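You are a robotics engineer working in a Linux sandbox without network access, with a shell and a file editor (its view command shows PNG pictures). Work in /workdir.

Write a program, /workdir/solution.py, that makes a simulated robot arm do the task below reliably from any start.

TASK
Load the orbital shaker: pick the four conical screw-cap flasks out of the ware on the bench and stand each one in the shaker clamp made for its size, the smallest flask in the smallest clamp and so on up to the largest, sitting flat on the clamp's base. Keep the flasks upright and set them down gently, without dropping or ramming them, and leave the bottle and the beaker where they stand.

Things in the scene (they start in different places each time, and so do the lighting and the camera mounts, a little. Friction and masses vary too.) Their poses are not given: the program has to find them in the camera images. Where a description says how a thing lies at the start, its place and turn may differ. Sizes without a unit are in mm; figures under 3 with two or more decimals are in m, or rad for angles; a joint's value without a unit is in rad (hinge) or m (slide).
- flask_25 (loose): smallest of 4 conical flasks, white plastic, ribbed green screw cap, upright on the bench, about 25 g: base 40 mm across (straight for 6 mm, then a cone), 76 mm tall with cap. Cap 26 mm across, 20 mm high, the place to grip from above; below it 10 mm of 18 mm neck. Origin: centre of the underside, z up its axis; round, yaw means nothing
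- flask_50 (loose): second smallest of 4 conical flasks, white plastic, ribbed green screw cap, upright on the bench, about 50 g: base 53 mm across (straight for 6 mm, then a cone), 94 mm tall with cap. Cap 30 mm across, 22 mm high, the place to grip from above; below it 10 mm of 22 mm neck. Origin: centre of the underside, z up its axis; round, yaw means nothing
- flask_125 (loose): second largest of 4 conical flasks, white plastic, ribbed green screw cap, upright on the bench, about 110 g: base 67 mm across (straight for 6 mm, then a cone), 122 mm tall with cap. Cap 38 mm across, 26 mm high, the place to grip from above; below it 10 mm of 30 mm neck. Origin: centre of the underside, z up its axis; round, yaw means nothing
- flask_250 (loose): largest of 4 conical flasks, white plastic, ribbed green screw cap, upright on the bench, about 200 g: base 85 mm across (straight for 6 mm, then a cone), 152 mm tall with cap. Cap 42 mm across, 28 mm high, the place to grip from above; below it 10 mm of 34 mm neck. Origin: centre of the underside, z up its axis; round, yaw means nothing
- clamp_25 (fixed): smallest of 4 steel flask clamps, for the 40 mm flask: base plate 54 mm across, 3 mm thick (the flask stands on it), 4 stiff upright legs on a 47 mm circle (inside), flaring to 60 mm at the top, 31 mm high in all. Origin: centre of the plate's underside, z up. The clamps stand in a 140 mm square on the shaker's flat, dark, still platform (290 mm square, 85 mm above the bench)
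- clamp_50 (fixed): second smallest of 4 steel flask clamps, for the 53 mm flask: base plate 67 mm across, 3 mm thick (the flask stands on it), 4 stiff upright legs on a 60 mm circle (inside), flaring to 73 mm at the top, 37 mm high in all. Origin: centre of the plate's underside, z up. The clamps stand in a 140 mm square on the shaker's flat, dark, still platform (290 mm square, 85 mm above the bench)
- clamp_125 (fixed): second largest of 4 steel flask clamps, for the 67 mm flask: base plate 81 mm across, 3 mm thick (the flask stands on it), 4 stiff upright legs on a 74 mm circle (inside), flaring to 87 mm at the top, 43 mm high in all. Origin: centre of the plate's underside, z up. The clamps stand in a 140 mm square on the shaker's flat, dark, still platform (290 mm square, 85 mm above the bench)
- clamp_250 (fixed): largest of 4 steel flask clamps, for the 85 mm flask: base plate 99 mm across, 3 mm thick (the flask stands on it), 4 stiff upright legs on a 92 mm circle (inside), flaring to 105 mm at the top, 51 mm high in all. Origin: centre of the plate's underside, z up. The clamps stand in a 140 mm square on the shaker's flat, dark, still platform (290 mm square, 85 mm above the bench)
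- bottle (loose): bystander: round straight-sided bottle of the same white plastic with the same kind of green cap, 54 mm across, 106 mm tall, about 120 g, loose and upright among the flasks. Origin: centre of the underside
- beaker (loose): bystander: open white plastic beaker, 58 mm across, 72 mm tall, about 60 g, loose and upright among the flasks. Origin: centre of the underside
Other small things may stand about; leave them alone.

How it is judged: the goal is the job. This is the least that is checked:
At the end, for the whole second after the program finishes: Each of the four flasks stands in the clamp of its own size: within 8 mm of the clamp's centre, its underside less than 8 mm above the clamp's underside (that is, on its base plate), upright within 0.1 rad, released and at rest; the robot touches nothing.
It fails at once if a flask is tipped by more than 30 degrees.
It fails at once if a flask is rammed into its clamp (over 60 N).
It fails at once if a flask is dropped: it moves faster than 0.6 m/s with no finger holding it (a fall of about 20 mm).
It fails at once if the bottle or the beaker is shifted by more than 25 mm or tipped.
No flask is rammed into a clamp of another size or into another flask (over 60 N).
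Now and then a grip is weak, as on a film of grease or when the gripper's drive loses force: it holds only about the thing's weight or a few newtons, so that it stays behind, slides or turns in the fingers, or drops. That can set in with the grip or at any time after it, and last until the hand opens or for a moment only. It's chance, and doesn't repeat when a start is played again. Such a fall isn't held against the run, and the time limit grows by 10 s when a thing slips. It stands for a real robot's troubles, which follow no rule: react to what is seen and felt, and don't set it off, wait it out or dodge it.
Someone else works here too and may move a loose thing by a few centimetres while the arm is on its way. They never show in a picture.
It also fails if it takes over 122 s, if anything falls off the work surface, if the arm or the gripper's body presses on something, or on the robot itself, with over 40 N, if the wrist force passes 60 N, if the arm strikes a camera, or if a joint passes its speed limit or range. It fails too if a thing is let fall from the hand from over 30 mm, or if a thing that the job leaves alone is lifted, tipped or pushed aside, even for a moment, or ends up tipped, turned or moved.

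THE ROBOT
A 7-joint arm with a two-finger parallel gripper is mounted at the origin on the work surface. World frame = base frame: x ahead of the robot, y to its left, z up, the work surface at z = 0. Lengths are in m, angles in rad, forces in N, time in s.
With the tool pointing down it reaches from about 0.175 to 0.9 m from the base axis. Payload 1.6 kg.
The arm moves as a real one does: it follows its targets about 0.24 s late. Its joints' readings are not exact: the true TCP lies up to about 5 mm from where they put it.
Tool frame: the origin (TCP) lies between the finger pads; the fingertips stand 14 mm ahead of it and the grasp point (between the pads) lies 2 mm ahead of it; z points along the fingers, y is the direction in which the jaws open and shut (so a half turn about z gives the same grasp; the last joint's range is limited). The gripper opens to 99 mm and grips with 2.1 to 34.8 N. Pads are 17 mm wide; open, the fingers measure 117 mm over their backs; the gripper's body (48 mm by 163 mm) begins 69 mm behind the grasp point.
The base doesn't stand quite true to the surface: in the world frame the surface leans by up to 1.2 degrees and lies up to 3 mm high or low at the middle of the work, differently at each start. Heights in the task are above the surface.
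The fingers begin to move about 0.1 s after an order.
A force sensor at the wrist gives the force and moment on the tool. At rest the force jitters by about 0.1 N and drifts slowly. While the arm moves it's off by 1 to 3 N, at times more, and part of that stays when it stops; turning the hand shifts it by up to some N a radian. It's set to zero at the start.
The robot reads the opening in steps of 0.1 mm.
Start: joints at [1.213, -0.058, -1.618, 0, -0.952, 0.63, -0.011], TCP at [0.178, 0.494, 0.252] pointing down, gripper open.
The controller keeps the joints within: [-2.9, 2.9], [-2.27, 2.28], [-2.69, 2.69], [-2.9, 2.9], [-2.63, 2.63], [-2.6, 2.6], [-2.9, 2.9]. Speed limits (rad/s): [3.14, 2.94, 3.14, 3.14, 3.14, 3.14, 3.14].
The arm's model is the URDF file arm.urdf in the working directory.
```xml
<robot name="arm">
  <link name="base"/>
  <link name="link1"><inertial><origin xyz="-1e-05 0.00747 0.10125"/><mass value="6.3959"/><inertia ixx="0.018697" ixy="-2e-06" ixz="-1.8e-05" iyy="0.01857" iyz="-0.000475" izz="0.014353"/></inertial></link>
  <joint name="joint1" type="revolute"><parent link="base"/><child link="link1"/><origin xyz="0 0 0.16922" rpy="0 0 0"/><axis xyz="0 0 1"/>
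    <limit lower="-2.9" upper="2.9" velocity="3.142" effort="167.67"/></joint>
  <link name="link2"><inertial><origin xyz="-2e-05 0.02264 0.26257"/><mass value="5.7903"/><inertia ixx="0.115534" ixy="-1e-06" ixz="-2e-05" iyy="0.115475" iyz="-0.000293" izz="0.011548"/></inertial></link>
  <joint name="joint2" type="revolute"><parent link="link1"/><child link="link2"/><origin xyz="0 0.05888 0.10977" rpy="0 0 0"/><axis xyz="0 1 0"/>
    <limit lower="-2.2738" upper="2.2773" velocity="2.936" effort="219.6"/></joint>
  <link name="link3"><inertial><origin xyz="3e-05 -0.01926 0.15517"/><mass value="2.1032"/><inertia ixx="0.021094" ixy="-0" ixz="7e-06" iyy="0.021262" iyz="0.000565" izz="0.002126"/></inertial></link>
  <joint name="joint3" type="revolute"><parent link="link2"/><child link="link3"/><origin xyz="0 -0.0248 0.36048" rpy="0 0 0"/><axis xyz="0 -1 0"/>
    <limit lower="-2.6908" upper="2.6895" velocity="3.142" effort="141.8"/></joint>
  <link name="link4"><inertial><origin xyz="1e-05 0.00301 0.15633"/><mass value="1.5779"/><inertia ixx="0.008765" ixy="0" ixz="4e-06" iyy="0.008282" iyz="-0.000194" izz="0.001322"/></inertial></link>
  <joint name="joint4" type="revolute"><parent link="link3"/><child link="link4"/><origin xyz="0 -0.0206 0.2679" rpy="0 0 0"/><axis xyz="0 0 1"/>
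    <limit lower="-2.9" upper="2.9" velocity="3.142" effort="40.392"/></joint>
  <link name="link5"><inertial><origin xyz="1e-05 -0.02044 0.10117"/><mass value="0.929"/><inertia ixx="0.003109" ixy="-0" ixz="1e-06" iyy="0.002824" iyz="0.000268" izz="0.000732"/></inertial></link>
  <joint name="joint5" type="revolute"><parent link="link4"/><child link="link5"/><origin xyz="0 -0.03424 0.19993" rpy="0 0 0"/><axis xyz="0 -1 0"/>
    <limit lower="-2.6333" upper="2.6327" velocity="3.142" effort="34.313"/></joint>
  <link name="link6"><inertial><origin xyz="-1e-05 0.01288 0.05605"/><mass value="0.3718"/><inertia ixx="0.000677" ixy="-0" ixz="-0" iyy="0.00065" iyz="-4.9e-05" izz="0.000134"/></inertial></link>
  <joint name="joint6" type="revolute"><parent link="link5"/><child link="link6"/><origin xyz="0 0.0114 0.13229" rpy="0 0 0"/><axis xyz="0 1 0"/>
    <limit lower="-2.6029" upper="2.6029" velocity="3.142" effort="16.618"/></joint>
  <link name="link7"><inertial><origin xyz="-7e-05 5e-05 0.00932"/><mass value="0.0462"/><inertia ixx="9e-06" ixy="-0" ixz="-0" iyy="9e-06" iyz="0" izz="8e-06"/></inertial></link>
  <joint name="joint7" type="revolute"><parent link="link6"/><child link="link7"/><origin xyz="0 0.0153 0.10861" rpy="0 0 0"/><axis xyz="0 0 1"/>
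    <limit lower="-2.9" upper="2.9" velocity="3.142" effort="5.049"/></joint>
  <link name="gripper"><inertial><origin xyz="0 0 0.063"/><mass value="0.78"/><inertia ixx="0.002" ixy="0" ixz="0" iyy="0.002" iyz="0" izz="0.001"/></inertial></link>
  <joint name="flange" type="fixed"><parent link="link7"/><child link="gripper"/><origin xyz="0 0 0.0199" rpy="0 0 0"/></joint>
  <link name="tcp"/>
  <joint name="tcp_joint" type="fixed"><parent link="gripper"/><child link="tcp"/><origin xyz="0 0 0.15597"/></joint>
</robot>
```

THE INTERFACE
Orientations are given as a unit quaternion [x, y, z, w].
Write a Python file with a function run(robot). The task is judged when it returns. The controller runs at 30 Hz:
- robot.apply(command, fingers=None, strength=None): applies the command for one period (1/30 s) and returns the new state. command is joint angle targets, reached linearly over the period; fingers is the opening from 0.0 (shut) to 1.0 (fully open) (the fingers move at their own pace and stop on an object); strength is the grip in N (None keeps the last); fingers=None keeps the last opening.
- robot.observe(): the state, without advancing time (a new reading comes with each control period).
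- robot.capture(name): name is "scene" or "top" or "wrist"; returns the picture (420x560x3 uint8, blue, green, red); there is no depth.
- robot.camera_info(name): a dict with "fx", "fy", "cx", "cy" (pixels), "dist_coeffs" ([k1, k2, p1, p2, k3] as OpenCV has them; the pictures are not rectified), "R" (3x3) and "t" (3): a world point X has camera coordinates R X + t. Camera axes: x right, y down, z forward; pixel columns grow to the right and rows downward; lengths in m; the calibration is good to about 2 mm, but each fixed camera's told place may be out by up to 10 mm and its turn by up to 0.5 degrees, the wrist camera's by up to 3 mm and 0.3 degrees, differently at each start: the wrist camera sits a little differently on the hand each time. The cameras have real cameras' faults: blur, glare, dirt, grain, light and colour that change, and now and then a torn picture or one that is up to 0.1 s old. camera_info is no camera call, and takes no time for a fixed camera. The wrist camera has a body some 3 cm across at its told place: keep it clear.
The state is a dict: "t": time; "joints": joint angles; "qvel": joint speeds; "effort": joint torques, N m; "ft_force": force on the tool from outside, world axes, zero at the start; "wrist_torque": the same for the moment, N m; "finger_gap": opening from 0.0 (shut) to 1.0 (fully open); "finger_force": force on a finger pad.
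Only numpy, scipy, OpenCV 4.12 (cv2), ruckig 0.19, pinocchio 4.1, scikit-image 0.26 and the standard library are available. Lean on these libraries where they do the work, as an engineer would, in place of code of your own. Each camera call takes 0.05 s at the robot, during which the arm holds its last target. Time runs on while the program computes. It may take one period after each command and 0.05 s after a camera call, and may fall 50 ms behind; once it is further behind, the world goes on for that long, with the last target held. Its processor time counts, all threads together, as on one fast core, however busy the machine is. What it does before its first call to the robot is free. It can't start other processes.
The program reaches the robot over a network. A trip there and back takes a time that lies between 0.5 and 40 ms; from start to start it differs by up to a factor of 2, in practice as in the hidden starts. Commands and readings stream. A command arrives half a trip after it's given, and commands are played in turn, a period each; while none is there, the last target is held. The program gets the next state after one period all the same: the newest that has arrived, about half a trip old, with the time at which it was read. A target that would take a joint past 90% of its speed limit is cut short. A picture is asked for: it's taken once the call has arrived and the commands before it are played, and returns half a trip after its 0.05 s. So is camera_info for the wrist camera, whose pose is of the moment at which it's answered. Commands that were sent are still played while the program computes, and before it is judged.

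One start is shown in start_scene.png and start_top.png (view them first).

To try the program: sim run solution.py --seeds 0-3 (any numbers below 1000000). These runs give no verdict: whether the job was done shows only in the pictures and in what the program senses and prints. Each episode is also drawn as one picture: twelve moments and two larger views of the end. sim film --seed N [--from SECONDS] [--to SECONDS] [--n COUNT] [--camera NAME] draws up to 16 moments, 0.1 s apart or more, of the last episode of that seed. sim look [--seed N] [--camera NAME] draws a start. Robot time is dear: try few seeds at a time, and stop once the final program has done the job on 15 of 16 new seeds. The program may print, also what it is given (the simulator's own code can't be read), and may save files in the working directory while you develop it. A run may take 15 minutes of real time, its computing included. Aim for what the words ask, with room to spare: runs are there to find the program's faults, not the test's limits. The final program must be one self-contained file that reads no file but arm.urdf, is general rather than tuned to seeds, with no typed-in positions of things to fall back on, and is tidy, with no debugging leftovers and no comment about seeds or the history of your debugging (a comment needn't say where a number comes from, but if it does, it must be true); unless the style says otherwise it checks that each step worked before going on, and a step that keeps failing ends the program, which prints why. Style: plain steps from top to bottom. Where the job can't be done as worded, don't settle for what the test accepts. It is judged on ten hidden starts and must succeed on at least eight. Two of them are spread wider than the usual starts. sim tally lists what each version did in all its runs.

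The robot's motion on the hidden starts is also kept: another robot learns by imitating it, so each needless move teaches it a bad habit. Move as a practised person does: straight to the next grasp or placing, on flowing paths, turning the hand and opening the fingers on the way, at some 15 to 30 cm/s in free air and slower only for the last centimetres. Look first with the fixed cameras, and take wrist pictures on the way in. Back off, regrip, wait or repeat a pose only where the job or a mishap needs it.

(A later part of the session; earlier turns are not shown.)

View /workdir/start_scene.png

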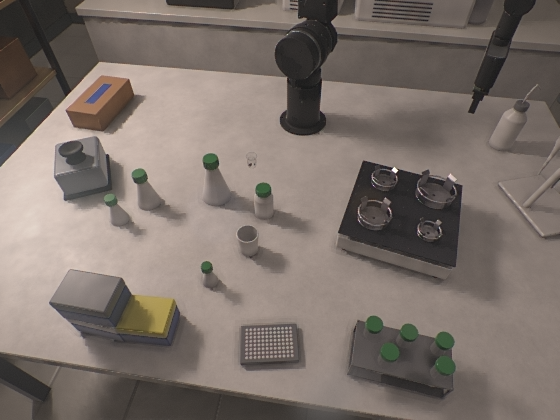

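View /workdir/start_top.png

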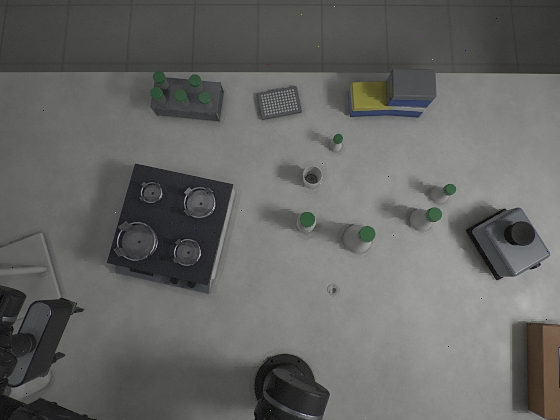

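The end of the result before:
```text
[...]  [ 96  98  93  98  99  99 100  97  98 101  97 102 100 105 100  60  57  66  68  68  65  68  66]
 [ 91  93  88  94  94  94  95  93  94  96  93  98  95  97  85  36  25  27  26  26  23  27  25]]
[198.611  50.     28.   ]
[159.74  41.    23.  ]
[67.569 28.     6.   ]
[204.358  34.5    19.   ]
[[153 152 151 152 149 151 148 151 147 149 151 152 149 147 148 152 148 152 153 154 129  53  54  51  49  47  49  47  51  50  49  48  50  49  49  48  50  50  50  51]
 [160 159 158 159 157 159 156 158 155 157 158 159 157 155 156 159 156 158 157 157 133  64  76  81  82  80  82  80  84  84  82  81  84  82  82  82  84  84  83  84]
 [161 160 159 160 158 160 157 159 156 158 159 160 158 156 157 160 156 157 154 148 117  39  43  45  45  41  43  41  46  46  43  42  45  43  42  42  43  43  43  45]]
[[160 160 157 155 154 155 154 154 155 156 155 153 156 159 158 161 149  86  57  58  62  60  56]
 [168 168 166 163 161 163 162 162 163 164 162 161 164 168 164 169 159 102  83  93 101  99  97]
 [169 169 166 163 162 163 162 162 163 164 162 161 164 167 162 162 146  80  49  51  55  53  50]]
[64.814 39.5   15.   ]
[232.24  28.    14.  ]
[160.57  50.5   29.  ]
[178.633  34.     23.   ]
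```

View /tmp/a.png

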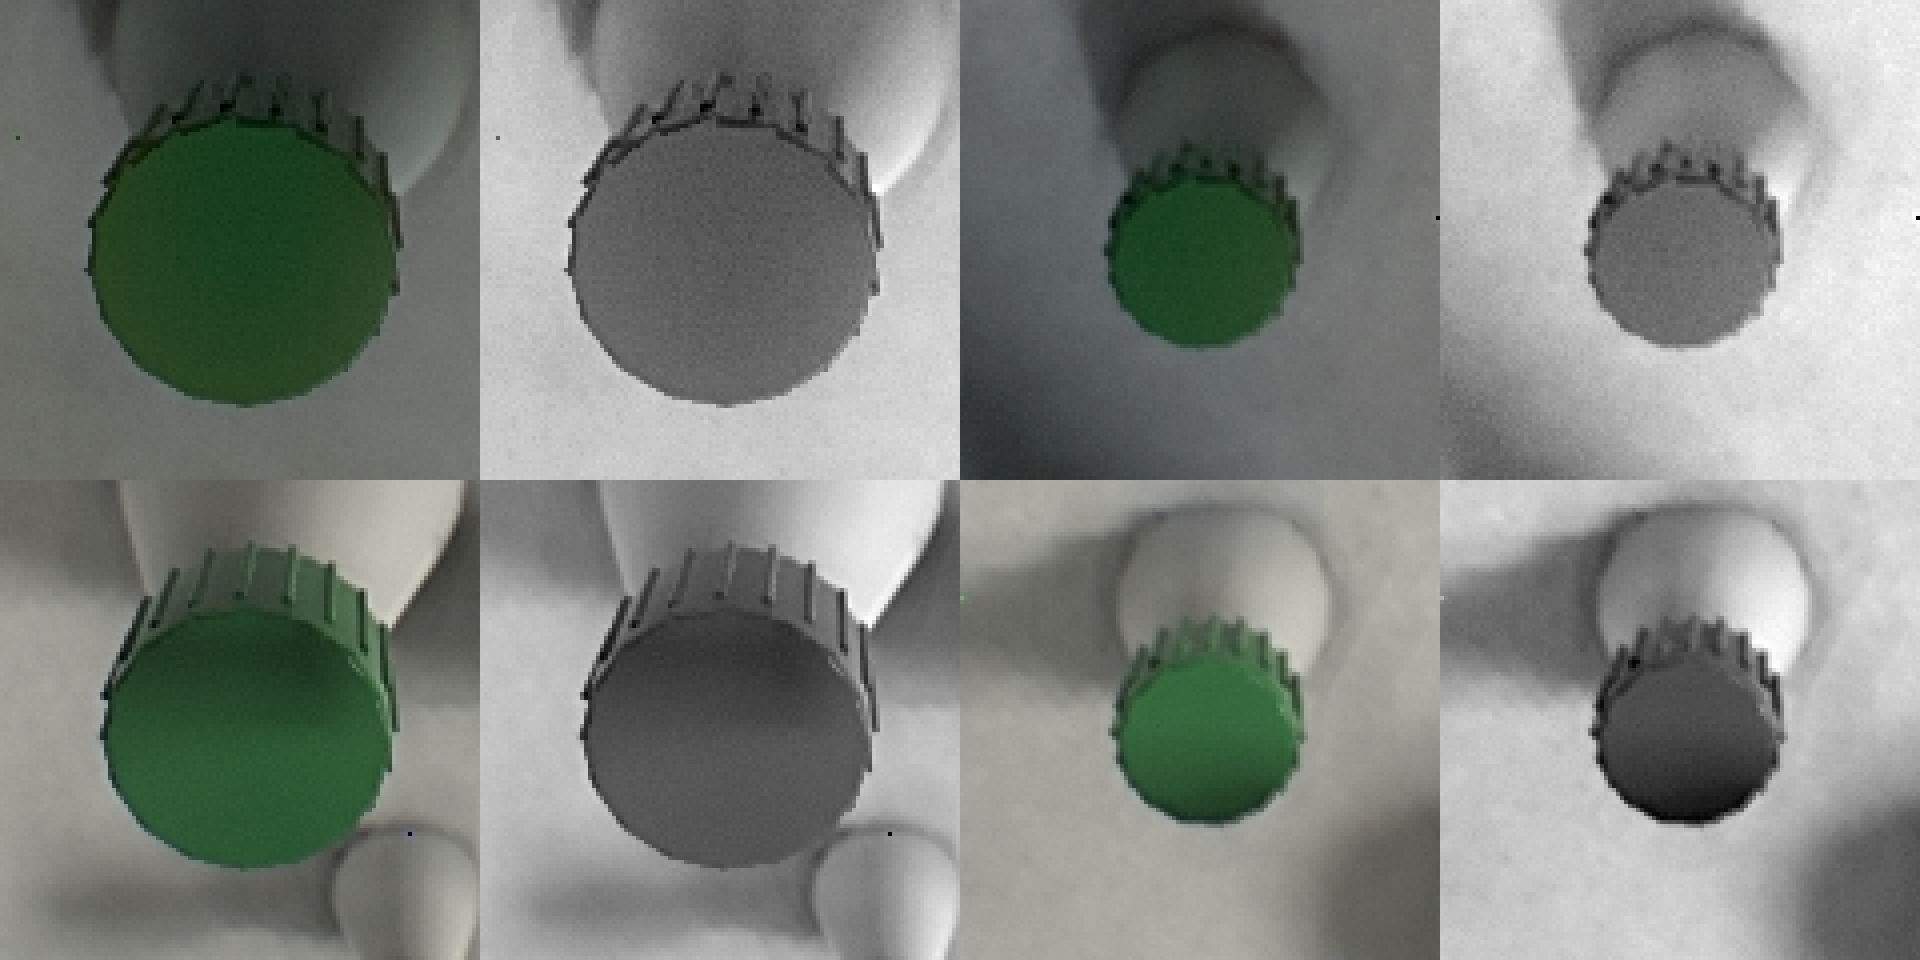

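```bash
cd /workdir; python - <<'E'
s=open('a_head.py').read()
a=s.index('def measure_cap');b=s.index('SHAKER_STEP, SHAKER_HALF =')
s=s[:a]+'''def measure_cap(view, ware, guess, reach):
    """The top of ware's cap, within reach of guess, from its silhouette; None if no such cap shows."""
    options = [blob_as(view, blob, ware, guess[2]) for blob in green_blobs(greenness(view.image))]
    options = [cap for cap, misfit in options if -0.35 < misfit < 0.2 and np.linalg.norm(cap - guess) < reach]
    if not options:
        return None
    start = cap = min(options, key=lambda option: np.linalg.norm(option - guess))
    # Colour finds the outline, but is smeared; the step in the other two planes is sharp.
    b, g, r = balanced(view.image)
    for channel, span in ((cv2.GaussianBlur((r + b) / 2 - g, (0, 0), 1.0), 10), ((r + b) / 2, 5), ((r + b) / 2, 3)):
        points, normals = cap_outline(view, ware, cap, 48)
        offsets = np.arange(-span, span + 0.1, 0.5)
        where, _ = peak(np.gradient(sample(channel, points[:, None] + offsets[:, None] * normals[:, None]), axis=1))
        outward = where / 2 - span
        nudged = [cap_outline(view, ware, cap + 0.001 * axis, 48)[0] for axis in np.eye(3)]
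        J = np.sum((nudged - points) * normals, axis=2).T
        fit = least_squares(lambda mm: np.append(J @ mm - outward, (mm[2] + 1000 * (cap - start)[2]) / 8),
                            np.zeros(3), loss="soft_l1", f_scale=0.4)
        cap = cap + 0.001 * fit.x
    print('DBG cap',ware.name,(cap*1e3).round(1),((cap-guess)*1e3).round(1),np.mean(np.abs(fit.fun) < 1.2).round(2))
    return cap if np.mean(np.abs(fit.fun) < 1.2) > 0.55 else None


'''+s[b:]
a=s.index('def clamp_order')
s=s[:a]+'''def clamp_sizes(view, shaker):
    """How well each flask's clamp (rows) fits what is seen at each clamp spot (columns): the step down from
    its plate to the platform, and the bright wire round its legs."""
    grey = np.log(np.float32(cv2.cvtColor(view.image, cv2.COLOR_BGR2GRAY)) + 10)
    table = np.zeros((4, 4))
    for (i, flask), (j, spot) in itertools.product(enumerate(FLASKS), enumerate(CLAMP_SPOTS)):
        def seen(margin, z):
            return sample(grey, view.project(carried(frame_of(shaker), spot + UP * z + circle(flask.radius + margin, 60))))
        plate = seen(PLATE_MARGIN - 0.002, 0) - seen(PLATE_MARGIN + 0.002, 0)
        inner, wire, outer = (seen(margin, 0.6 * flask.clamp_height - PLATE_THICKNESS) for margin in (0.0045, 0.0075, 0.0105))
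        table[i, j] = np.mean(np.clip(plate, -0.25, 0.25) + np.clip(wire - outer, -0.3, 0.3) + np.clip(wire - np.maximum(inner, outer), 0, 0.3))
    return table

'''
s=s.replace('''        rise = np.moveaxis(side * np.nan_to_num(np.gradient(smooth, axis=axis)), axis, 1)
''','''        rise = np.moveaxis(side * np.nan_to_num(np.gradient(linear, axis=axis)), axis, 1)
''').replace('''    edges = []
''','''    linear = cv2.GaussianBlur(np.exp(plan - np.nanmedian(plan[::4, ::4])), (0, 0), 1.0)
    edges = []
''').replace("spot[axis], 0.0, 3.0)","spot[axis], SCREW_HEIGHT, 3.0)").replace("SHAKER_STEP, SHAKER_HALF = 0.001, 185","SHAKER_STEP, SHAKER_HALF = 0.001, 185\nSCREW_HEIGHT = 0.0005")
open('a_head.py','w').write(s)
E
sed -i 's/clamp_order/clamp_sizes/' t3.py; python t3.py
```

```text
DBG ware -4.12 -0.47 [-0.009  0.    -0.025  0.007  0.024]
DBG shaker 0.5347595 0.28650975
DBG shk [429.4 286.   87.2   5.6  15.6 213.6] [  5.4 -13.5  -0.8   5.6  15.6 -13.3] [68, 66] 0.99 [ 0.3 -0.1 -0.5  0.  -0.5 -0.9 -0.2 -0.2]
0.037933349609375
[[ 0.457 -0.02  -0.081 -0.024]
 [ 0.206  0.594 -0.046 -0.081]
 [ 0.038  0.192  0.037  0.571]
 [ 0.06   0.105  0.45   0.156]]
DBG shk [429.2 285.8  87.    6.3  17.6 213.4] [  5.2 -13.7  -1.    6.3  17.6 -13.5] [44, 58] 1.0 [ 0.3 -0.  -0.2  0.4 -0.1 -0.3]
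0.033545732498168945
[[ 0.477  0.041  0.002 -0.04 ]
 [ 0.192  0.493  0.092 -0.028]
 [ 0.021  0.146 -0.025  0.528]
 [ 0.046  0.199  0.172  0.216]]
DBG shk [430.2 286.2  87.1  -6.3  17.3 215.5] [  6.2 -13.3  -0.9  -6.3  17.3 -11.4] [30, 67] 0.87 [-0.2  0.2  0.1 -0.   0.2 -0.4]
0.033238887786865234
[[ 0.35  -0.115 -0.047  0.003]
 [ 0.064  0.541 -0.037  0.013]
 [ 0.075  0.183 -0.038  0.394]
 [ 0.073  0.083  0.497  0.319]]
DBG shk [430.1 285.9  86.6   3.4  11.9 215.7] [  6.1 -13.6  -1.4   3.4  11.9 -11.2] [40, 60] 0.97 [-0.4  0.9 -0.1 -0.   0.1 -0.2]
0.034514427185058594
[[ 0.316 -0.061 -0.032 -0.028]
 [ 0.05   0.525 -0.064 -0.04 ]
 [ 0.048  0.123 -0.129  0.314]
 [ 0.108  0.053  0.473  0.249]]
DBG cap flask_250 [ 413.9 -194.1  145.8] [  3.6 -12.7  -6.2] 0.86
    0.4074276190411539 0.016910791397094727
DBG cap flask_250 [ 413.6 -193.9  141.5] [  3.3 -12.4 -10.5] 0.8
    0.40159933845607276 0.014247655868530273
DBG cap flask_250 [ 413.5 -193.7  138.1] [  3.2 -12.3 -13.9] 0.8
    0.37219643657845897 0.01467752456665039
DBG cap flask_250 [ 408.3 -190.   135.3] [ -2.   -8.5 -16.7] 0.57
    0.3244928995793647 0.014733076095581055
DBG cap flask_25 [ 579.2 -238.3   61.1] [  4.7 -15.5 -14.9] 0.84
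    0.4077449142543613 0.014470338821411133
DBG cap flask_25 [ 578.6 -238.    57.6] [  4.1 -15.2 -18.4] 0.88
    0.4017679730088053 0.01471257209777832
DBG cap flask_25 [ 578.7 -238.1   56.7] [  4.2 -15.3 -19.3] 0.92
    0.37222034086312317 0.014772176742553711
DBG cap flask_25 [ 578.  -237.8   55.4] [  3.5 -15.  -20.6] 0.82
    0.3404401865929602 0.014420032501220703
DBG cap flask_25 [ 578.6 -238.3   59.1] [  4.2 -15.5 -16.9] 0.8
    0.3084956477278966 0.014087677001953125
DBG cap flask_25 [ 577.7 -237.7   57.4] [  3.2 -14.9 -18.6] 0.67
    0.2765127098184359 0.012693166732788086
DBG cap flask_25 [ 575.  -236.2   56.7] [  0.5 -13.3 -19.3] 0.59
    0.2485097530617552 0.012857675552368164
DBG ware -4.75 -0.17 [-0.035 -0.047 -0.053 -0.025 -0.023]
DBG shaker 0.70598197 0.40814543
DBG shk [ 536.8  298.8   87.7    9.3   -1.6 -216.7] [ -9.7  -7.   -0.3   9.3  -1.6 -24.8] [55, 60] 0.98 [-0.2  0.3 -0.3 -0.3  0.4 -0.4]
0.03250288963317871
[[-0.002 -0.027  0.449 -0.012]
 [ 0.312 -0.034  0.171  0.045]
 [ 0.182 -0.028  0.022  0.412]
 [ 0.059  0.519  0.045  0.21 ]]
DBG shk [ 536.3  298.9   87.8   10.9   -3.3 -217. ] [-10.2  -6.9  -0.2  10.9  -3.3 -25. ] [50, 52] 0.96 [-0.2  0.4 -0.3 -0.5  0.6 -0.6]
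0.031903743743896484
[[ 0.025 -0.001  0.443 -0.038]
 [ 0.175 -0.016  0.136 -0.057]
 [ 0.059 -0.033  0.023  0.422]
 [-0.008  0.569  0.048  0.222]]
DBG shk [ 535.8  298.7   88.2   14.4   -4.2 -217.4] [-10.7  -7.1   0.2  14.4  -4.2 -25.5] [74, 72] 0.96 [ 0.3 -0.3 -0.5  0.1 -1.5 -0.   0.5 -0.7]
0.03424811363220215
[[ 0.034  0.     0.446 -0.002]
 [ 0.522 -0.028  0.095  0.023]
 [ 0.243  0.023  0.024  0.551]
 [ 0.101  0.563 -0.028  0.12 ]]
DBG shk [ 535.3  298.4   87.9   16.9   -7.4 -218.7] [-11.2  -7.4  -0.1  16.9  -7.4 -26.7] [59, 52] 0.98 [ 0.3 -0.3 -0.5  0.   1.  -1. ]
0.0359189510345459
[[-0.079 -0.015  0.336 -0.076]
 [ 0.546 -0.019  0.007 -0.012]
 [ 0.281 -0.071  0.026  0.513]
 [ 0.125  0.584  0.049  0.051]]
DBG cap flask_250 [ 657.6 -115.1  140.9] [-16.6  -4.  -11.1] 0.88
    0.40750399097249407 0.01617884635925293
DBG cap flask_250 [ 657.7 -114.9  137.5] [-16.5  -3.8 -14.5] 0.86
    0.4022384498877615 0.013698339462280273
DBG cap flask_250 [ 657.2 -114.7  137.3] [-17.   -3.6 -14.7] 0.86
    0.3728849888373542 0.014008522033691406
DBG cap flask_250 [ 657.1 -114.5  142.6] [-17.1  -3.4  -9.4] 0.88
    0.3244885366604997 0.013228654861450195
DBG cap flask_250 [ 660.9 -115.6  141.3] [-13.3  -4.5 -10.7] 0.86
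    0.40712548056308745 0.01417398452758789
DBG cap flask_25 [ 535.3 -124.6   63.4] [-15.6  -3.9 -12.6] 0.92
    0.40712548056308745 0.02867603302001953
DBG cap flask_250 [ 660.8 -115.8  138. ] [-13.3  -4.7 -14. ] 0.9
    0.4016294237792519 0.014053583145141602
DBG cap flask_25 [ 535.5 -124.7   58.6] [-15.4  -3.9 -17.4] 0.92
    0.4016294237792519 0.028233051300048828
DBG cap flask_250 [ 660.8 -115.4  137.7] [-13.3  -4.4 -14.3] 0.84
    0.37283473293723857 0.014629364013671875
DBG cap flask_25 [ 534.8 -124.4   58.5] [-16.1  -3.6 -17.5] 0.94
    0.37283473293723857 0.030328750610351562
DBG cap flask_250 [ 660.4 -115.4  138.9] [-13.7  -4.3 -13.1] 0.88
    0.3411181043961541 0.015422344207763672
DBG cap flask_25 [ 535.2 -124.4   60.9] [-15.6  -3.7 -15.1] 0.94
    0.3411181043961541 0.03007793426513672
    0.3084856615106289 0.0038902759552001953
DBG cap flask_25 [ 552.2 -133.8   61.5] [  1.3 -13.1 -14.5] 0.9
    0.3084856615106289 0.018181562423706055
    0.27649596914274344 0.004067897796630859
DBG cap flask_25 [ 552.  -133.7   61.8] [  1.1 -13.  -14.2] 0.86
    0.27649596914274344 0.019260168075561523
    0.2485033910416004 0.004372596740722656
DBG cap flask_25 [ 551.9 -133.6   66.6] [  1.1 -12.9  -9.4] 0.82
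    0.2485033910416004 0.02178955078125
```

```bash
cd /workdir; python - <<'E'
s=open('a_head.py').read()
a=s.index('    start = cap = min(');b=s.index('SHAKER_STEP, SHAKER_HALF =')
s=s[:a]+'''    cap = min(options, key=lambda option: np.linalg.norm(option - guess))
    # Colour finds the outline, but is smeared; the step in the other two planes is sharp and gives the range too.
    b, g, r = balanced(view.image)
    plain = (r + b) / 2
    for channel, span, leash in ((cv2.GaussianBlur(plain - g, (0, 0), 1.0), 10, 0.1), (plain, 6, 3.0), (plain, 3, 5.0)):
        points, normals = cap_outline(view, ware, cap, 48)
        on_top = np.sum((points - view.project(cap + circle(cap_radius(ware), 60))[:, None]) * normals, axis=2).min(axis=0) < 0.5
        weights = np.where(on_top, 1.0, 0.2)
        offsets = np.arange(-span, span + 0.1, 0.5)
        where, _ = peak(np.gradient(sample(channel, points[:, None] + offsets[:, None] * normals[:, None]), axis=1))
        outward = where / 2 - span
        nudged = [cap_outline(view, ware, cap + 0.001 * axis, 48)[0] for axis in np.eye(3)]
        J = np.sum((nudged - points) * normals, axis=2).T
        raised = 1000 * (cap[2] - guess[2])
        mm = least_squares(lambda mm: np.append(weights * (J @ mm - outward), (mm[2] + raised) / leash),
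                           np.zeros(3), loss="soft_l1", f_scale=0.5).x
        cap = cap + 0.001 * mm
    agreement = np.mean(np.abs(J @ mm - outward)[on_top] < 1.2)
    view.dbg=points+outward[:,None]*normals
    print('DBG cap',ware.name,(cap*1e3).round(1),((cap-guess)*1e3).round(1),agreement.round(2))
    return cap if agreement > 0.55 else None


'''+s[b:]
s=s.replace("rim = cap + circle(ware.cap_radius, 60)","rim = cap + circle(cap_radius(ware), 60)")
s=s.replace("def cap_outline(",'''def cap_radius(ware):
    """The radius of a cap between its ribs."""
    return ware.cap_radius - 0.0004


def cap_outline(''')
open('a_head.py','w').write(s)
s=open('t3.py').read()
s=s.replace("measure_cap(v,w,caps[w],.06);","measure_cap(v,w,caps[w]-UP*.005,.06);")
open('t3.py','w').write(s)
E
python t3.py | grep 'DBG cap'
```

```text
DBG cap flask_250 [ 415.5 -195.4  152.8] [  5.2 -13.9   5.8] 1.0
DBG cap flask_250 [ 415.6 -195.3  149.5] [  5.3 -13.9   2.5] 1.0
DBG cap flask_250 [ 415.3 -195.2  145.1] [  5.1 -13.7  -1.9] 1.0
DBG cap flask_250 [ 415.1 -195.1  152.1] [  4.8 -13.6   5.1] 0.93
DBG cap flask_25 [ 581.4 -239.7   73.7] [  6.9 -16.9   2.7] 1.0
DBG cap flask_25 [ 581.5 -239.8   73.1] [  7.1 -16.9   2.1] 1.0
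DBG cap flask_25 [ 582.2 -240.2   73.7] [  7.8 -17.4   2.7] 1.0
DBG cap flask_25 [ 581.7 -240.    71.8] [  7.2 -17.2   0.8] 0.96
DBG cap flask_25 [ 581.9 -240.1   71.7] [  7.4 -17.3   0.7] 0.96
DBG cap flask_25 [ 582.1 -240.5   72.5] [  7.7 -17.7   1.5] 1.0
DBG cap flask_25 [ 581.7 -240.2   74.8] [  7.2 -17.3   3.8] 1.0
DBG cap flask_250 [ 659.5 -115.7  146.4] [-14.7  -4.7  -0.6] 0.96
DBG cap flask_250 [ 659.6 -115.6  143.1] [-14.5  -4.5  -3.9] 0.96
DBG cap flask_250 [ 660.1 -115.8  144.3] [-14.1  -4.7  -2.7] 0.96
DBG cap flask_250 [ 659.1 -115.3  146.7] [-15.   -4.2  -0.3] 0.96
DBG cap flask_250 [ 659.7 -116.7  147.5] [-14.4  -5.6   0.5] 0.97
DBG cap flask_25 [ 537.8 -125.6   73. ] [-13.1  -4.9   2. ] 1.0
DBG cap flask_250 [ 659.4 -117.3  145.7] [-14.8  -6.2  -1.3] 1.0
DBG cap flask_25 [ 539.1 -126.1   72.4] [-11.8  -5.4   1.4] 1.0
DBG cap flask_250 [ 659.4 -116.7  144.2] [-14.7  -5.7  -2.8] 0.97
DBG cap flask_25 [ 538.2 -125.8   70.6] [-12.7  -5.   -0.4] 1.0
DBG cap flask_250 [ 659.2 -116.7  144.1] [-15.   -5.6  -2.9] 1.0
DBG cap flask_25 [ 538.9 -125.9   72.3] [-12.   -5.2   1.3] 1.0
DBG cap flask_25 [ 555.3 -135.1   72.2] [  4.5 -14.4   1.2] 1.0
DBG cap flask_25 [ 555.4 -135.1   71.9] [  4.6 -14.3   0.9] 1.0
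DBG cap flask_25 [ 554.8 -134.8   73.7] [  3.9 -14.    2.7] 0.96
```

```bash
cd /workdir; cat > b_arm.py <<'E'

# ---------------------------------------------------------------- the arm

class Arm:
    """Moves the hand, pointing down, through poses as frame_of takes them; at yaw 0 the camera is on the +x side.
    A lead point walks the straight legs and the command is its running mean, which rounds the corners and
    eases every start and stop."""

    WINDOW = np.hanning(14)[1:-1] / np.hanning(14).sum()
    DOWNWARD = pin.rpy.rpyToMatrix(0, np.pi, 0)
    TURN_RATE = 1.3

    def __init__(self, robot):
        self.model = pin.buildModelFromUrdf("arm.urdf")
        self.data = self.model.createData()
        self.tcp_frame = self.model.getFrameId("tcp")
        self.robot = robot
        self.lens = robot.camera_info("wrist")
        self.state = robot.observe()
        self.posture = np.array(self.state["joints"], float)
        self.command = self.posture.copy()
        self.opening, self.strength = FULL_OPENING, None
        self.forces = deque([np.array(self.state["ft_force"])], maxlen=15)
        hand = self.hand()
        self.mount = hand.inverse() * told_frame(self.lens)
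        self.halt(np.r_[hand.translation, 0, 0, np.arctan2(-hand.rotation[1, 0], -hand.rotation[0, 0])])

    def hand(self, joints=None):
        pin.framesForwardKinematics(self.model, self.data, np.array(self.state["joints"] if joints is None else joints))
        return self.data.oMf[self.tcp_frame].copy()

    @property
    def tcp(self):
        return self.hand().translation.copy()

    @property
    def gap(self):
        return self.state["finger_gap"] * FULL_OPENING

    @property
    def commanded(self):
        return self.WINDOW @ self.trail

    @property
    def goal(self):
        """Where the legs planned so far end."""
        return (self.legs[-1][0] if self.legs else self.trail[-1]).copy()

    def solve(self, pose):
        """The joints for pose, drawn towards the start's posture, with the forearm's roll kept near zero."""
        goal = frame_of(pose)
        ease = np.diag([1, 1, 1, 0.02, 1, 1, 1])
        q = self.command.copy()
        for _ in range(4):
            hand = self.hand(q)
            error = np.r_[goal.translation - hand.translation, pin.log3(goal.rotation @ self.DOWNWARD @ hand.rotation.T)]
            J = pin.computeFrameJacobian(self.model, self.data, q, self.tcp_frame, pin.LOCAL_WORLD_ALIGNED)
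            pull = 0.1 * np.array([0, 1, 1, 1, 1, 1, 0]) * (self.posture - q)
            q += pull + ease @ J.T @ np.linalg.solve(J @ ease @ J.T + 1e-7 * np.eye(6), error - J @ pull)
        inside = np.all((q > self.model.lowerPositionLimit + 0.03) & (q < self.model.upperPositionLimit - 0.03))
        if np.linalg.norm(error[:3]) > 0.002 or not inside:
            raise StepFailed(f"the point {np.round(pose[:3], 3)} is out of the arm's reach")
        return q

    def add(self, position, speed, attitude=None):
        self.legs.append((np.r_[position, self.goal[3:] if attitude is None else attitude], speed))

    def shift(self, offset):
        """Moves what is left of the path."""
        for pose in [self.trail[-1]] + [pose for pose, _ in self.legs]:
            pose[:3] += offset

    def halt(self, pose=None):
        """Drops the path and holds pose, or else the present command."""
        self.trail = np.tile(self.commanded if pose is None else pose, (len(self.WINDOW), 1))
        self.legs = []

    def halt_here(self):
        """Stops at once: takes back the part of the command that the arm has not followed yet."""
        self.halt(np.r_[self.tcp, self.commanded[3:]])

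    def tick(self):
        lead, time = self.trail[-1].copy(), PERIOD
        while self.legs and time > 0:
            goal, speed = self.legs[0]
            needed = max(np.linalg.norm(goal[:3] - lead[:3]) / speed, abs(goal[5] - lead[5]) / self.TURN_RATE)
            lead = self.legs.pop(0)[0] if needed <= time else lead + (goal - lead) * time / needed
            time -= needed
        self.trail = np.vstack([self.trail[1:], lead])
        self.command = self.solve(self.commanded)
        self.state = self.robot.apply(self.command, self.opening / FULL_OPENING, self.strength)
        self.forces.append(np.array(self.state["ft_force"]))

    def move(self, until=lambda: False, within=0.001):
        """Follows the path. True as soon as until() holds, False when the hand has come to the path's end."""
        resting = 0
        while not until():
            resting = resting + 1 if not self.legs and np.ptp(self.trail, axis=0).max() < 1e-4 else 0
            if resting > 20 or (resting and np.linalg.norm(self.tcp - self.goal[:3]) < within):
                return False
            self.tick()
        return True

    def wait(self, until, seconds):
        for _ in range(round(seconds / PERIOD)):
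            self.tick()
            if until():
                return True
        return False

    def force_watch(self):
        """A function that gives the force on the hand beyond what it has felt lately."""
        rest = np.median(self.forces, axis=0)
        return lambda: (self.forces[-1] + self.forces[-2]) / 2 - rest

    def picture(self):
        """A wrist picture, posed by the joints of the moment at which the camera call began."""
        before = self.state
        image = self.robot.capture("wrist")
        self.state = after = self.robot.observe()
        share = np.clip(1 - CAMERA_CALL / max(after["t"] - before["t"], 1e-3), 0, 1)
        joints = (1 - share) * np.array(before["joints"]) + share * np.array(after["joints"])
        return View(image, self.lens, self.hand(joints) * self.mount)

E
cat > c_job.py <<'E'

# ---------------------------------------------------------------- what is known of the bench

class Bench:
    """The shaker's pose, the top of each piece of ware and each flask's clamp, as last seen."""

    def __init__(self, tops, shaker):
        self.tops, self.shaker, self.spots = tops, shaker, {}

    @property
    def up(self):
        return frame_of(self.shaker).rotation[:, 2].copy()

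    def level(self, point):
        """The height of the bench under point."""
        return self.shaker[2] - PLATE_TOP - self.up[:2] @ (point[:2] - self.shaker[:2]) / self.up[2]

    def seat(self, flask):
        """Where the top of flask's cap is when it stands in its clamp."""
        return carried(frame_of(self.shaker), self.spots[flask] + UP * flask.height)

    def seated(self, flask):
        off = self.tops[flask] - self.seat(flask)
        return np.linalg.norm(off[:2]) < 0.008 and off[2] < 0.006

    def others(self, flask):
        return {ware: top for ware, top in self.tops.items() if ware != flask}

    def attitude(self, point, turn=0.0):
        """The hand square to the bench with its camera facing away from the base, turned further by turn."""
        return np.r_[self.shaker[3:5], np.arctan2(point[1], point[0]) + turn]


def opening_for(flask):
    return 2 * flask.cap_radius + 0.036


def grasp_attitude(bench, flask):
    """The least turn of the hand that keeps the open fingers well away from the flask's neighbours."""
    cap = bench.tops[flask]
    tall = [(top - cap, ware.radius) for ware, top in bench.others(flask).items()
            if top[2] > cap[2] - flask.cap_height - 0.015]

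    def cost(turn):
        hand = frame_of(np.r_[0, 0, 0, bench.attitude(cap, turn)]).rotation
        room = [np.linalg.norm(np.maximum(np.abs(offset @ hand)[:2] - [0.012, opening_for(flask) / 2 + 0.02], 0)) - radius
                for offset, radius in tall]
        return max(0.035 - min(room, default=1.0), 0) + 0.006 * abs(turn)

    return bench.attitude(cap, min(np.radians(np.arange(-90, 91, 5)), key=cost))


def add_crossing(arm, bench, flask, start, end, attitude, hanging=0.0):
    """Adds legs up to start and across to end, drawn like a taut string over the ware in between.
    hanging is how far a held flask reaches below the TCP."""
    parts = [(0.055, FINGERTIP), (0.085, -0.055), (flask.radius, hanging)]   # radius, depth below the TCP
    length = max(np.linalg.norm((end - start)[:2]), 1e-4)
    along = (end - start)[:2] / length
    posts = [(0.0, start[2]), (length, end[2])]
    for top, (radius, depth) in itertools.product(bench.others(flask).values(), parts):
        offset = (top - start)[:2]
        ahead, aside = offset @ along, offset @ [-along[1], along[0]]
        half = np.sqrt(max((radius + 0.045) ** 2 - aside ** 2, 0))
        if half > 0 and -half < ahead < length + half:
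            posts += [(np.clip(ahead + d, 0, length), top[2] + depth + 0.03) for d in (-half, half)]
    s, z = max(post for post in posts if post[0] == 0)
    first = arm.goal[3:]
    arm.add(np.append(start[:2], z), FAST)
    while s < length:
        s, z = max((post for post in posts if post[0] > s), key=lambda post: (post[1] - z) / (post[0] - s))
        arm.add(np.append(start[:2] + s * along, z), FAST, first + (attitude - first) * s / length)


# ---------------------------------------------------------------- the steps

FAST, NEARING, CLOSE, TOUCH = 0.27, 0.14, 0.06, 0.012   # speeds, m/s
HOVER, EARLY_LOOK, LAST_LOOK = 0.075, 0.068, 0.024       # heights over the thing that is neared
TRIES = 4


class Mishap(Exception):
    """Something went wrong that a new grasp can mend."""


def survey(arm, bench):
    """Measures the shaker, and which clamp is which, on the way across it to the first flask."""
    middle = bench.shaker[:3]
    lookout = np.append(middle[:2] * (1 - 0.04 / np.linalg.norm(middle[:2])), middle[2] + 0.22)
    onward = bench.tops[FLASKS[0]] - arm.tcp
    onward = np.append(onward[:2], 0) / np.linalg.norm(onward[:2])
    arm.add(lookout - 0.03 * onward, FAST, bench.attitude(lookout - 0.03 * onward))
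    arm.add(lookout + 0.09 * onward, 0.17, bench.attitude(lookout + 0.09 * onward))
    arm.opening = opening_for(FLASKS[0])
    arm.move(until=lambda: (arm.tcp - lookout) @ onward > -0.01)
    for _ in range(TRIES):
        view = arm.picture()
        shaker = measure_shaker(view, bench.shaker, np.array([0.01, 0.01, 0.01, 0.012, 0.012, 0.03]), 0.75)
        if shaker is not None:
            table = clamp_sizes(view, shaker)
            second, best = sorted(itertools.permutations(range(4)), key=lambda order: table[range(4), order].sum())[-2:]
            print('DBG sizes',table[range(4), best].round(2),table[range(4), best].sum() - table[range(4), second].sum())
            if table[range(4), best].sum() - table[range(4), second].sum() > 0.1:
                break
        arm.halt()
        arm.add(lookout + 0.04 * UP, NEARING)
        arm.move()
    else:
        raise StepFailed("the wrist camera cannot make out the shaker's clamps")
    # The top camera is out by about as much at the ware as at the shaker.
    correction = shaker[:2] - bench.shaker[:2]
    bench.shaker, bench.spots = shaker, dict(zip(FLASKS, CLAMP_SPOTS[list(best)]))
    for ware, top in bench.tops.items():
        top[:2] += correction
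        top[2] = bench.level(top) + ware.height


def come_down(arm, bench, target, headroom, look, tolerance, alarm=lambda: False):
    """Brings the TCP down towards target, correcting by look(), which gives a better target or None. Whatever
    stands there reaches headroom above target. Returns the target once a look from close by bears it out
    within tolerance; the hand is then still on its way."""
    def legs():
        arm.add(target + bench.up * (headroom + LAST_LOOK + 0.008), NEARING)
        arm.add(target + bench.up * (headroom - 0.012), CLOSE)

    def reach(height, aside):
        arm.move(until=lambda: alarm() or (arm.tcp[2] - target[2] < headroom + height
                                           and np.linalg.norm((arm.tcp - target)[:2]) < aside))

    legs()
    reach(EARLY_LOOK, 0.03)
    better = look()
    if better is not None:
        arm.shift(better - target)
        target = better
    reach(LAST_LOOK, 0.06)
    for _ in range(TRIES):
        better = look()
        if better is not None:
            change, target = better - target, better
            if np.linalg.norm(change[:2]) < tolerance and np.linalg.norm((arm.tcp - target)[:2]) < 2 * tolerance:
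                arm.shift(np.append(change[:2], 0))
                return target
        print('DBG halt')
        arm.halt_here()
        arm.add(target + bench.up * (headroom + (LAST_LOOK if better is not None else HOVER)), NEARING)
        arm.move(until=alarm, within=0.002)
    raise Mishap("the wrist camera gives no steady view of the place")


def look_at_cap(view, bench, flask, reach):
    cap = measure_cap(view, flask, bench.tops[flask], reach, bench.others(flask))
    if cap is not None:
        bench.tops[flask] = cap
    return cap is not None


def pick(arm, bench, flask):
    """Goes to the flask and grips it by the cap."""
    def grasp_point():
        return bench.tops[flask] - bench.up * flask.cap_height / 2

    def look():
        return grasp_point() if look_at_cap(arm.picture(), bench, flask, 0.075) else None

    headroom = flask.cap_height / 2 + FINGERTIP
    add_crossing(arm, bench, flask, arm.goal[:3], grasp_point() + bench.up * (headroom + HOVER), grasp_attitude(bench, flask))
    arm.move(until=lambda: len(arm.legs) < 1 or np.linalg.norm((arm.tcp - bench.tops[flask])[:2]) < 0.2)
    arm.opening, arm.strength = opening_for(flask), flask.grip
    target = come_down(arm, bench, grasp_point(), headroom, look, 0.007)

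    felt = arm.force_watch()
    arm.add(target, CLOSE, grasp_attitude(bench, flask))
    arm.move(until=lambda: np.linalg.norm(felt()) > 5 or arm.tcp[2] - target[2] < 0.005)
    if np.linalg.norm(felt()) > 5:
        raise Mishap("a finger met something")
    seen = look()
    if seen is not None and np.linalg.norm((seen - target)[:2]) > 0.005:
        raise Mishap("the flask is no longer between the fingers")

    arm.opening = 0.0
    firm = arm.wait(lambda: arm.state["finger_force"] > 0.7 * flask.grip, 1.2)
    print('DBG grip',arm.gap,arm.state["finger_force"],arm.state['t'])
    if abs(arm.gap - 2 * flask.cap_radius) > 0.0025:
        raise Mishap(f"the fingers closed to {arm.gap * 1000:.1f} mm, which is not its cap")
    if not firm:
        raise Mishap("the grip is weak")


def place(arm, bench, flask):
    """Carries the gripped flask to its clamp and lowers it until it stands on the plate."""
    in_hand = carried(arm.hand().inverse(), bench.tops[flask])
    attitude = bench.attitude(bench.seat(flask))

    def lost():
        if arm.gap < 2 * flask.cap_radius - 0.004:
            raise Mishap("it slipped out of the fingers")
        bench.tops[flask] = carried(arm.hand(), in_hand)
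        return False

    def seat_point():
        return bench.seat(flask) - frame_of(np.r_[0, 0, 0, attitude]).rotation @ Arm.DOWNWARD @ in_hand

    def look():
        nonlocal in_hand
        view = arm.picture()
        hand = view.camera * arm.mount.inverse()
        cap = measure_cap(view, flask, carried(hand, in_hand), 0.03, {})
        shaker = measure_shaker(view, bench.shaker, np.array([0.008, 0.008, 0.002, 0.003, 0.003, 0.02]), 0.5)
        if cap is not None:
            in_hand = carried(hand.inverse(), cap)
            print('DBG inhand',(in_hand*1e3).round(1))
        if shaker is None:
            return None
        bench.shaker = shaker
        return seat_point()

    hanging = flask.height - flask.cap_height / 2
    lifted = arm.goal[:3] + UP * max(bench.level(arm.tcp) + 0.15 + hanging - arm.goal[2], flask.clamp_height + 0.04)
    add_crossing(arm, bench, flask, lifted, seat_point() + bench.up * (flask.clamp_height + HOVER), attitude, hanging)
    target = come_down(arm, bench, seat_point(), flask.clamp_height, look, 0.004, lost)

    for _ in range(TRIES):
        felt = arm.force_watch()
        arm.add(target + bench.up * 0.005, CLOSE)
        arm.add(target - bench.up * 0.008, TOUCH)
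        arm.move(until=lambda: lost() or felt()[2] > 2.5 + 0.01 * 0)
        push = felt()
        arm.halt_here()
        print('DBG touch',((arm.tcp-target)*1e3).round(1),push.round(1),arm.state['t'])
        if arm.tcp[2] - target[2] > 0.004:
            look()
            lost()
            target = seat_point()
        if arm.tcp[2] - target[2] < 0.005:
            return
        # It has caught on a leg: ease off, and give way to the side that it is pushed to.
        target[:2] += 0.002 * push[:2] / max(np.linalg.norm(push[:2]), 1.0)
        arm.add(np.append(target[:2], arm.tcp[2] + 0.008), CLOSE)
        arm.move(until=lost)
    raise StepFailed(f"{flask.name} does not go down into its clamp")


def let_go(arm, bench, flask):
    """Opens the fingers, looks where the flask stands, and plans the rise clear of its cap."""
    arm.opening = opening_for(flask)
    arm.wait(lambda: arm.gap > 2 * flask.cap_radius + 0.012, 1.0)
    look_at_cap(arm.picture(), bench, flask, 0.03)
    print('DBG seat',((bench.tops[flask]-bench.seat(flask))*1e3).round(1),arm.state['t'])
    arm.add(np.append(arm.goal[:2], max(arm.goal[2], bench.tops[flask][2] + FINGERTIP + 0.04)), 0.2)


def load(arm, bench, flask):
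    for _ in range(TRIES):
        try:
            pick(arm, bench, flask)
            place(arm, bench, flask)
            let_go(arm, bench, flask)
            trouble = "it does not stand flat in its clamp"
        except Mishap as mishap:
            trouble = str(mishap)
            print('DBG mishap',trouble,arm.state['t'])
            raise StepFailed(trouble)
        if bench.seated(flask):
            return
        print(f"{flask.name}: {trouble}")
    raise StepFailed(f"{flask.name} is not in its clamp after {TRIES} tries")


def run(robot):
    arm = Arm(robot)
    try:
        top, scene = fixed_view(robot, "top"), fixed_view(robot, "scene")
        tops = find_caps(top, scene)
        tops[BEAKER] = find_beaker(top, list(tops.values()))
        bench = Bench(tops, find_shaker(top))
        survey(arm, bench)
        for flask in FLASKS:
            load(arm, bench, flask)
        arm.move(within=0.003)
        print("All four flasks stand in their clamps.")
    except StepFailed as failure:
        print(f"Stopped: {failure}")
E
python - <<'E'
s=open('a_head.py').read()
s=s.replace("import namedtuple","import deque, namedtuple").replace("PERIOD = 1 / 30\n","PERIOD = 1 / 30\nCAMERA_CALL = 0.05\n")
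s=s.replace('''def measure_cap(view, ware, guess, reach):
    """The top of ware's cap, within reach of guess, from its silhouette; None if no such cap shows."""
    options = [blob_as(view, blob, ware, guess[2]) for blob in green_blobs(greenness(view.image))]
''','''def measure_cap(view, ware, guess, reach, others):
    """The top of ware's cap, within reach of guess, from its silhouette; None if no such cap shows.
    Caps that stand where the others are known to be are passed over."""
    blobs = [blob for blob in green_blobs(greenness(view.image))
             if all(np.linalg.norm(view.on_level(blob[0], top[2]) - top) > 0.025 for top in others.values())]
    options = [blob_as(view, blob, ware, guess[2]) for blob in blobs]
''')
s=s.replace("def measure_shaker(view, guess, spread):","def measure_shaker(view, guess, spread, agreement):").replace("None if too little of the shaker shows.","None if too little of it shows or a smaller share of the marks than agreement fits.")
s=s.replace("    return pose if min(weights[good & (axes == axis)].sum() for axis in (0, 1)) >= 8 else None","    support = min(weights[good & (axes == axis)].sum() for axis in (0, 1))\n    return pose if support >= 8 and good.mean() > agreement else None")
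open('a_head.py','w').write(s)
E
cat > mk.sh <<'E'
cat a_head.py b_arm.py c_job.py z_log.py > e.py
E
sh mk.sh; python t1.py 2>&1 | head -0; sim run e.py --seeds 0-1
```

```text
seed 0: ran (43.13 s, 0.75 s of it while the program computed)
  peaks (forces smoothed over 0.04 s; joint_speed as a share of its limit): {'wrist_N': 7.25, 'joint_speed': 0.18}
  printed:
    DBG ware -6.98 -2.85 [-0.003 -0.006  0.022  0.028 -0.014]
    DBG beaker 0.15 0.12192693
    DBG shaker 0.4443395 0.29178
    DBG shk [ 566.   138.3   88.7   19.5    6.3 -251. ] [-10.   -5.5   0.7  19.5   6.3 -24.1] [66, 62] 0.93 [ 0.9 -0.  -0.5  0.5 -0.9 -0.4  0.3 -0.9]
    DBG sizes [0.31 0.42 0.3  0.28] 0.49545852094888687
    DBG cap flask_250 [ 430.2 -276.6  149.5] [ 0.2 -0.2  4.1] 0.96
    DBG cap flask_250 [ 430.2 -273.7  148.1] [-0.   2.9 -1.5] 0.96
    DBG cap flask_250 [ 430.  -273.6  150.9] [-0.2  0.1  2.8] 0.89
    DBG grip 0.0415646186440678 26.017753805331267 6.675
    DBG cap flask_250 [479.2  59.1 357.5] [-0.3 -1.7 -0.5] 0.82
    DBG shk [ 566.6  138.8   88.9   18.5    6.6 -248.5] [ 0.7  0.5  0.2 -1.   0.3  2.5] [28, 52] 0.95 [-0.2  0.7  0.2 -0.6]
    DBG inhand [  0.9  -1.8 -15.7]
    DBG cap flask_250 [484.3  83.1 314.3] [ 1.5 -0.1  1.6] 0.82
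    DBG shk [ 566.5  138.6   88.5   17.7    6.6 -248.9] [-0.1 -0.2 -0.4 -0.8  0.1 -0.4] [28, 60] 0.98 [-0.3  0.6  0.2 -0.8]
    DBG inhand [ -0.5  -2.1 -17.3]
    DBG touch [0.2 0.  3.9] [0.3 0.8 3.2] 11.05
    DBG cap flask_250 [481.5  87.3 241.5] [-1.1  2.  -2.6] 0.93
    DBG seat [-0.9  2.   1.4] 11.3083
    DBG cap flask_125 [ 550.9 -460.5  119.4] [1.8 2.  8.3] 0.96
    DBG cap flask_125 [ 550.9 -460.8  119.1] [-0.  -0.3 -0.3] 0.96
    DBG cap flask_125 [ 550.  -460.   117.8] [-0.9  0.8 -1.3] 0.93
    DBG grip 0.03721988498789346 21.938487865263596 15.9
    DBG cap flask_125 [519.9 212.1 322.2] [ 2.2 -1.2  1.9] 0.75
    DBG shk [ 566.   137.7   88.4   18.9    7.4 -251.2] [-0.5 -0.9 -0.1  1.1  0.7 -2.3] [51, 39] 0.94 [ 0.4 -0.1  0.3 -1.2]
    DBG inhand [ -0.2  -1.9 -12.9]
    DBG cap flask_125 [517.5 218.8 277.3] [-0.5 -0.3 -0.9] 0.79
    DBG shk [ 566.1  137.4   88.5   20.1    7.6 -251.9] [ 0.1 -0.3  0.   1.3  0.2 -0.7] [40, 35] 0.97 [ 0.4 -0.1  0.2 -1.4]
    DBG inhand [  0.4  -2.  -12. ]
    DBG touch [0.2 0.1 2.2] [-0.3  0.9  3.3] 21.5
    DBG cap flask_125 [514.6 221.7 211.2] [-2.4  1.5 -3.6] 0.96
    DBG seat [-2.1  1.6 -1.3] 21.7667
    DBG cap flask_50 [552.8 -77.1  94.3] [-0.3  1.5  3.8] 1.0
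    DBG cap flask_50 [552.7 -77.4  94.5] [-0.1 -0.3  0.2] 0.96
    DBG cap flask_50 [552.3 -77.6  94.3] [-0.4 -0.2 -0.2] 0.93
    DBG grip 0.029399364406779663 17.99349260836607 25.5167
    DBG cap flask_50 [645.8 158.1 288.1] [ 1.5 -1.   1.6] 0.74
    DBG shk [ 565.1  138.6   88.4   18.1    4.3 -252.4] [-1.1  1.3 -0.1 -2.  -3.3 -0.6] [49, 57] 0.97 [-0.2  0.1 -0.4 -1.4]
    DBG inhand [ -0.7  -1.5 -11.8]
    DBG cap flask_50 [652.1 185.2 242.8] [ 0.8 -0.1  1.1] 0.82
    DBG shk [ 565.   138.3   89.4   19.6    3.4 -253.3] [-0.1 -0.3  1.1  1.5 -0.8 -0.8] [34, 52] 0.94 [-0.3 -1.1]
    DBG inhand [ -1.4  -1.8 -12.9]
    DBG touch [0.3 0.1 3.4] [-0.5 -0.1  3.7] 29.3333
    DBG cap flask_50 [651.  187.5 186.7] [ 0.   0.7 -0.8] 0.71
    DBG seat [0.3 0.8 2.6] 29.6
    DBG cap flask_25 [ 549.1 -321.9   77. ] [2.  1.5 9.2] 0.93
    DBG cap flask_25 [ 549.  -322.5   75.3] [-0.1 -0.6 -1.7] 0.96
    DBG cap flask_25 [ 547.8 -321.5   74.1] [-1.2  1.  -1.2] 0.88
    DBG grip 0.025489104116222763 16.020959000161383 34.0167
    DBG cap flask_25 [610.4  25.8 260.3] [-1.2 -1.4 -1.8] 0.73
    DBG shk [ 566.   139.2   90.    19.6    3.8 -252.6] [ 1.   0.9  0.5 -0.   0.3  0.6] [41, 23] 0.91 [-0.4 -0.4]
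    DBG inhand [ 3.  -1.2 -6.4]
    DBG cap flask_25 [616.2  50.3 216.7] [-0.2 -0.2 -0.1] 0.73
    DBG shk [ 563.2  128.8   84.2   18.4    2.7 -253.2] [ -2.8 -10.4  -5.8  -1.1  -1.1  -0.5] [37, 6] 0.84 [ 0.   0.1  2.8 -0.1]
    DBG inhand [ 3.1 -1.4 -6.2]
    DBG halt
    DBG cap flask_25 [617.8  50.1 269.6] [ 1.1 -0.1  1.4] 0.77
    DBG shk [ 565.9  139.    89.8   18.4    3.1 -251.4] [-0.2 -0.2 -0.1 -1.2 -0.7  1.2] [41, 59] 0.95 [-0.6 -0.1]
    DBG inhand [ 2.1 -1.5 -7.6]
    DBG touch [ 0.2 -0.   1.4] [0.5 0.4 3.3] 40.6917
    DBG cap flask_25 [616.8  53.6 164.1] [ 0.1  1.2 -1.4] 0.73
    DBG seat [0.3 1.2 0. ] 40.95
    All four flasks stand in their clamps.
    log L24797_9391 t 41.8167
seed 1: ran (28.46 s, 0.54 s of it while the program computed)
  peaks (forces smoothed over 0.04 s; joint_speed as a share of its limit): {'wrist_N': 7.55, 'joint_speed': 0.23}
  printed:
    DBG ware -4.09 -0.1 [ 0.008  0.019 -0.001  0.034  0.043]
    DBG beaker 0.12780577 0.109261565
    DBG shaker 0.5347595 0.28650975
    DBG shk [430.5 284.   85.9   3.5  18.4 211.6] [  6.5 -15.5  -2.1   3.5  18.4 -15.3] [57, 73] 0.93 [ 0.4  0.1 -0.4  0.4 -0.5 -0.1  0.2 -0.4]
    DBG sizes [0.35 0.5  0.48 0.47] 0.7065033093094826
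    DBG cap flask_250 [ 415.2 -194.8  151.7] [-1.5  2.1  3.2] 0.96
    DBG cap flask_250 [ 415.4 -195.2  150.8] [ 0.1 -0.4 -0.8] 0.97
    DBG cap flask_250 [ 414.7 -194.7  151.8] [-0.6  0.5  0.9] 0.93
    DBG grip 0.0415646186440678 26.012202682415477 6.0917
    DBG cap flask_250 [488.5 352.  354.9] [0.7 1.4 1.7] 0.75
    DBG shk [429.5 286.5  86.2   4.2  21.3 216.5] [-1.   2.5  0.3  0.8  2.9  4.9] [42, 68] 0.9 [-1.1 -0.2 -0.1 -0.2]
    DBG inhand [ -0.4   1.  -16. ]
    DBG cap flask_250 [486.7 367.9 308.2] [-0.9 -0.4 -1.1] 0.79
    DBG shk [429.4 286.2  83.9   4.2  19.3 214.3] [-0.1 -0.3 -2.3 -0.  -2.  -2.2] [48, 58] 0.96 [-0.2 -0.3]
    DBG inhand [  0.6   1.1 -14.9]
    DBG touch [0.3 0.2 3. ] [ 0.4 -0.3  2.6] 11.275
    DBG cap flask_250 [487.4 369.4 238.8] [1.3 0.3 0.5] 0.79
    DBG seat [1.6 0.5 3.6] 11.5333
    DBG cap flask_125 [ 681.9 -156.3  118.5] [ 2.4 -1.5  4.7] 1.0
    DBG cap flask_125 [ 682.6 -156.9  119.7] [ 0.7 -0.6  1.2] 0.96
    DBG cap flask_125 [ 681.5 -156.2  117.4] [-1.   0.7 -2.3] 0.93
    DBG grip 0.037364709443099275 22.02119812660385 16.1167
    DBG cap flask_125 [358.3 327.1 316.4] [-0.6  0.2  0.1] 0.75
    DBG shk [429.3 285.7  85.6   4.3  19.7 216.4] [-0.1 -0.5  1.6  0.1  0.4  2. ] [48, 68] 0.96 [-0.5 -0.4  0.1 -0.4]
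    DBG inhand [  1.6   1.  -10.1]
    DBG cap flask_125 [349.5 337.8 273.3] [-0.2 -0.2 -0.4] 0.89
    DBG shk [429.9 284.8  86.    4.1  20.4 213.2] [ 0.6 -0.9  0.5 -0.2  0.6 -3.2] [44, 63] 0.93 [-0.5 -0.6  0.1 -0.3]
    DBG inhand [ 1.9  0.9 -9.8]
    DBG touch [0.4 0.3 0.6] [ 0.7 -0.3  3.6] 21.4083
    DBG cap flask_125 [350.1 338.4 211. ] [0.5 0.2 0.4] 0.93
    DBG seat [1.  0.5 1. ] 21.6667
    DBG cap flask_50 [ 365.8 -352.8   98.4] [-0.8  0.4  7.5] 1.0
    DBG cap flask_50 [ 365.6 -353.    98.1] [-0.1 -0.3 -0.3] 1.0
    DBG cap flask_50 [ 365.3 -352.6   96.6] [-0.4  0.4 -1.5] 1.0
    DBG grip 0.029544188861985475 18.02559977484634 26.6833
    DBG mishap it slipped out of the fingers 27.15
    Stopped: it slipped out of the fingers
    log L24797_9390 t 27.15
seed 0 drawn, picture: /workdir/pics/film_12_0.png
seed 1 drawn, picture: /workdir/pics/film_12_1.png
2 run
```

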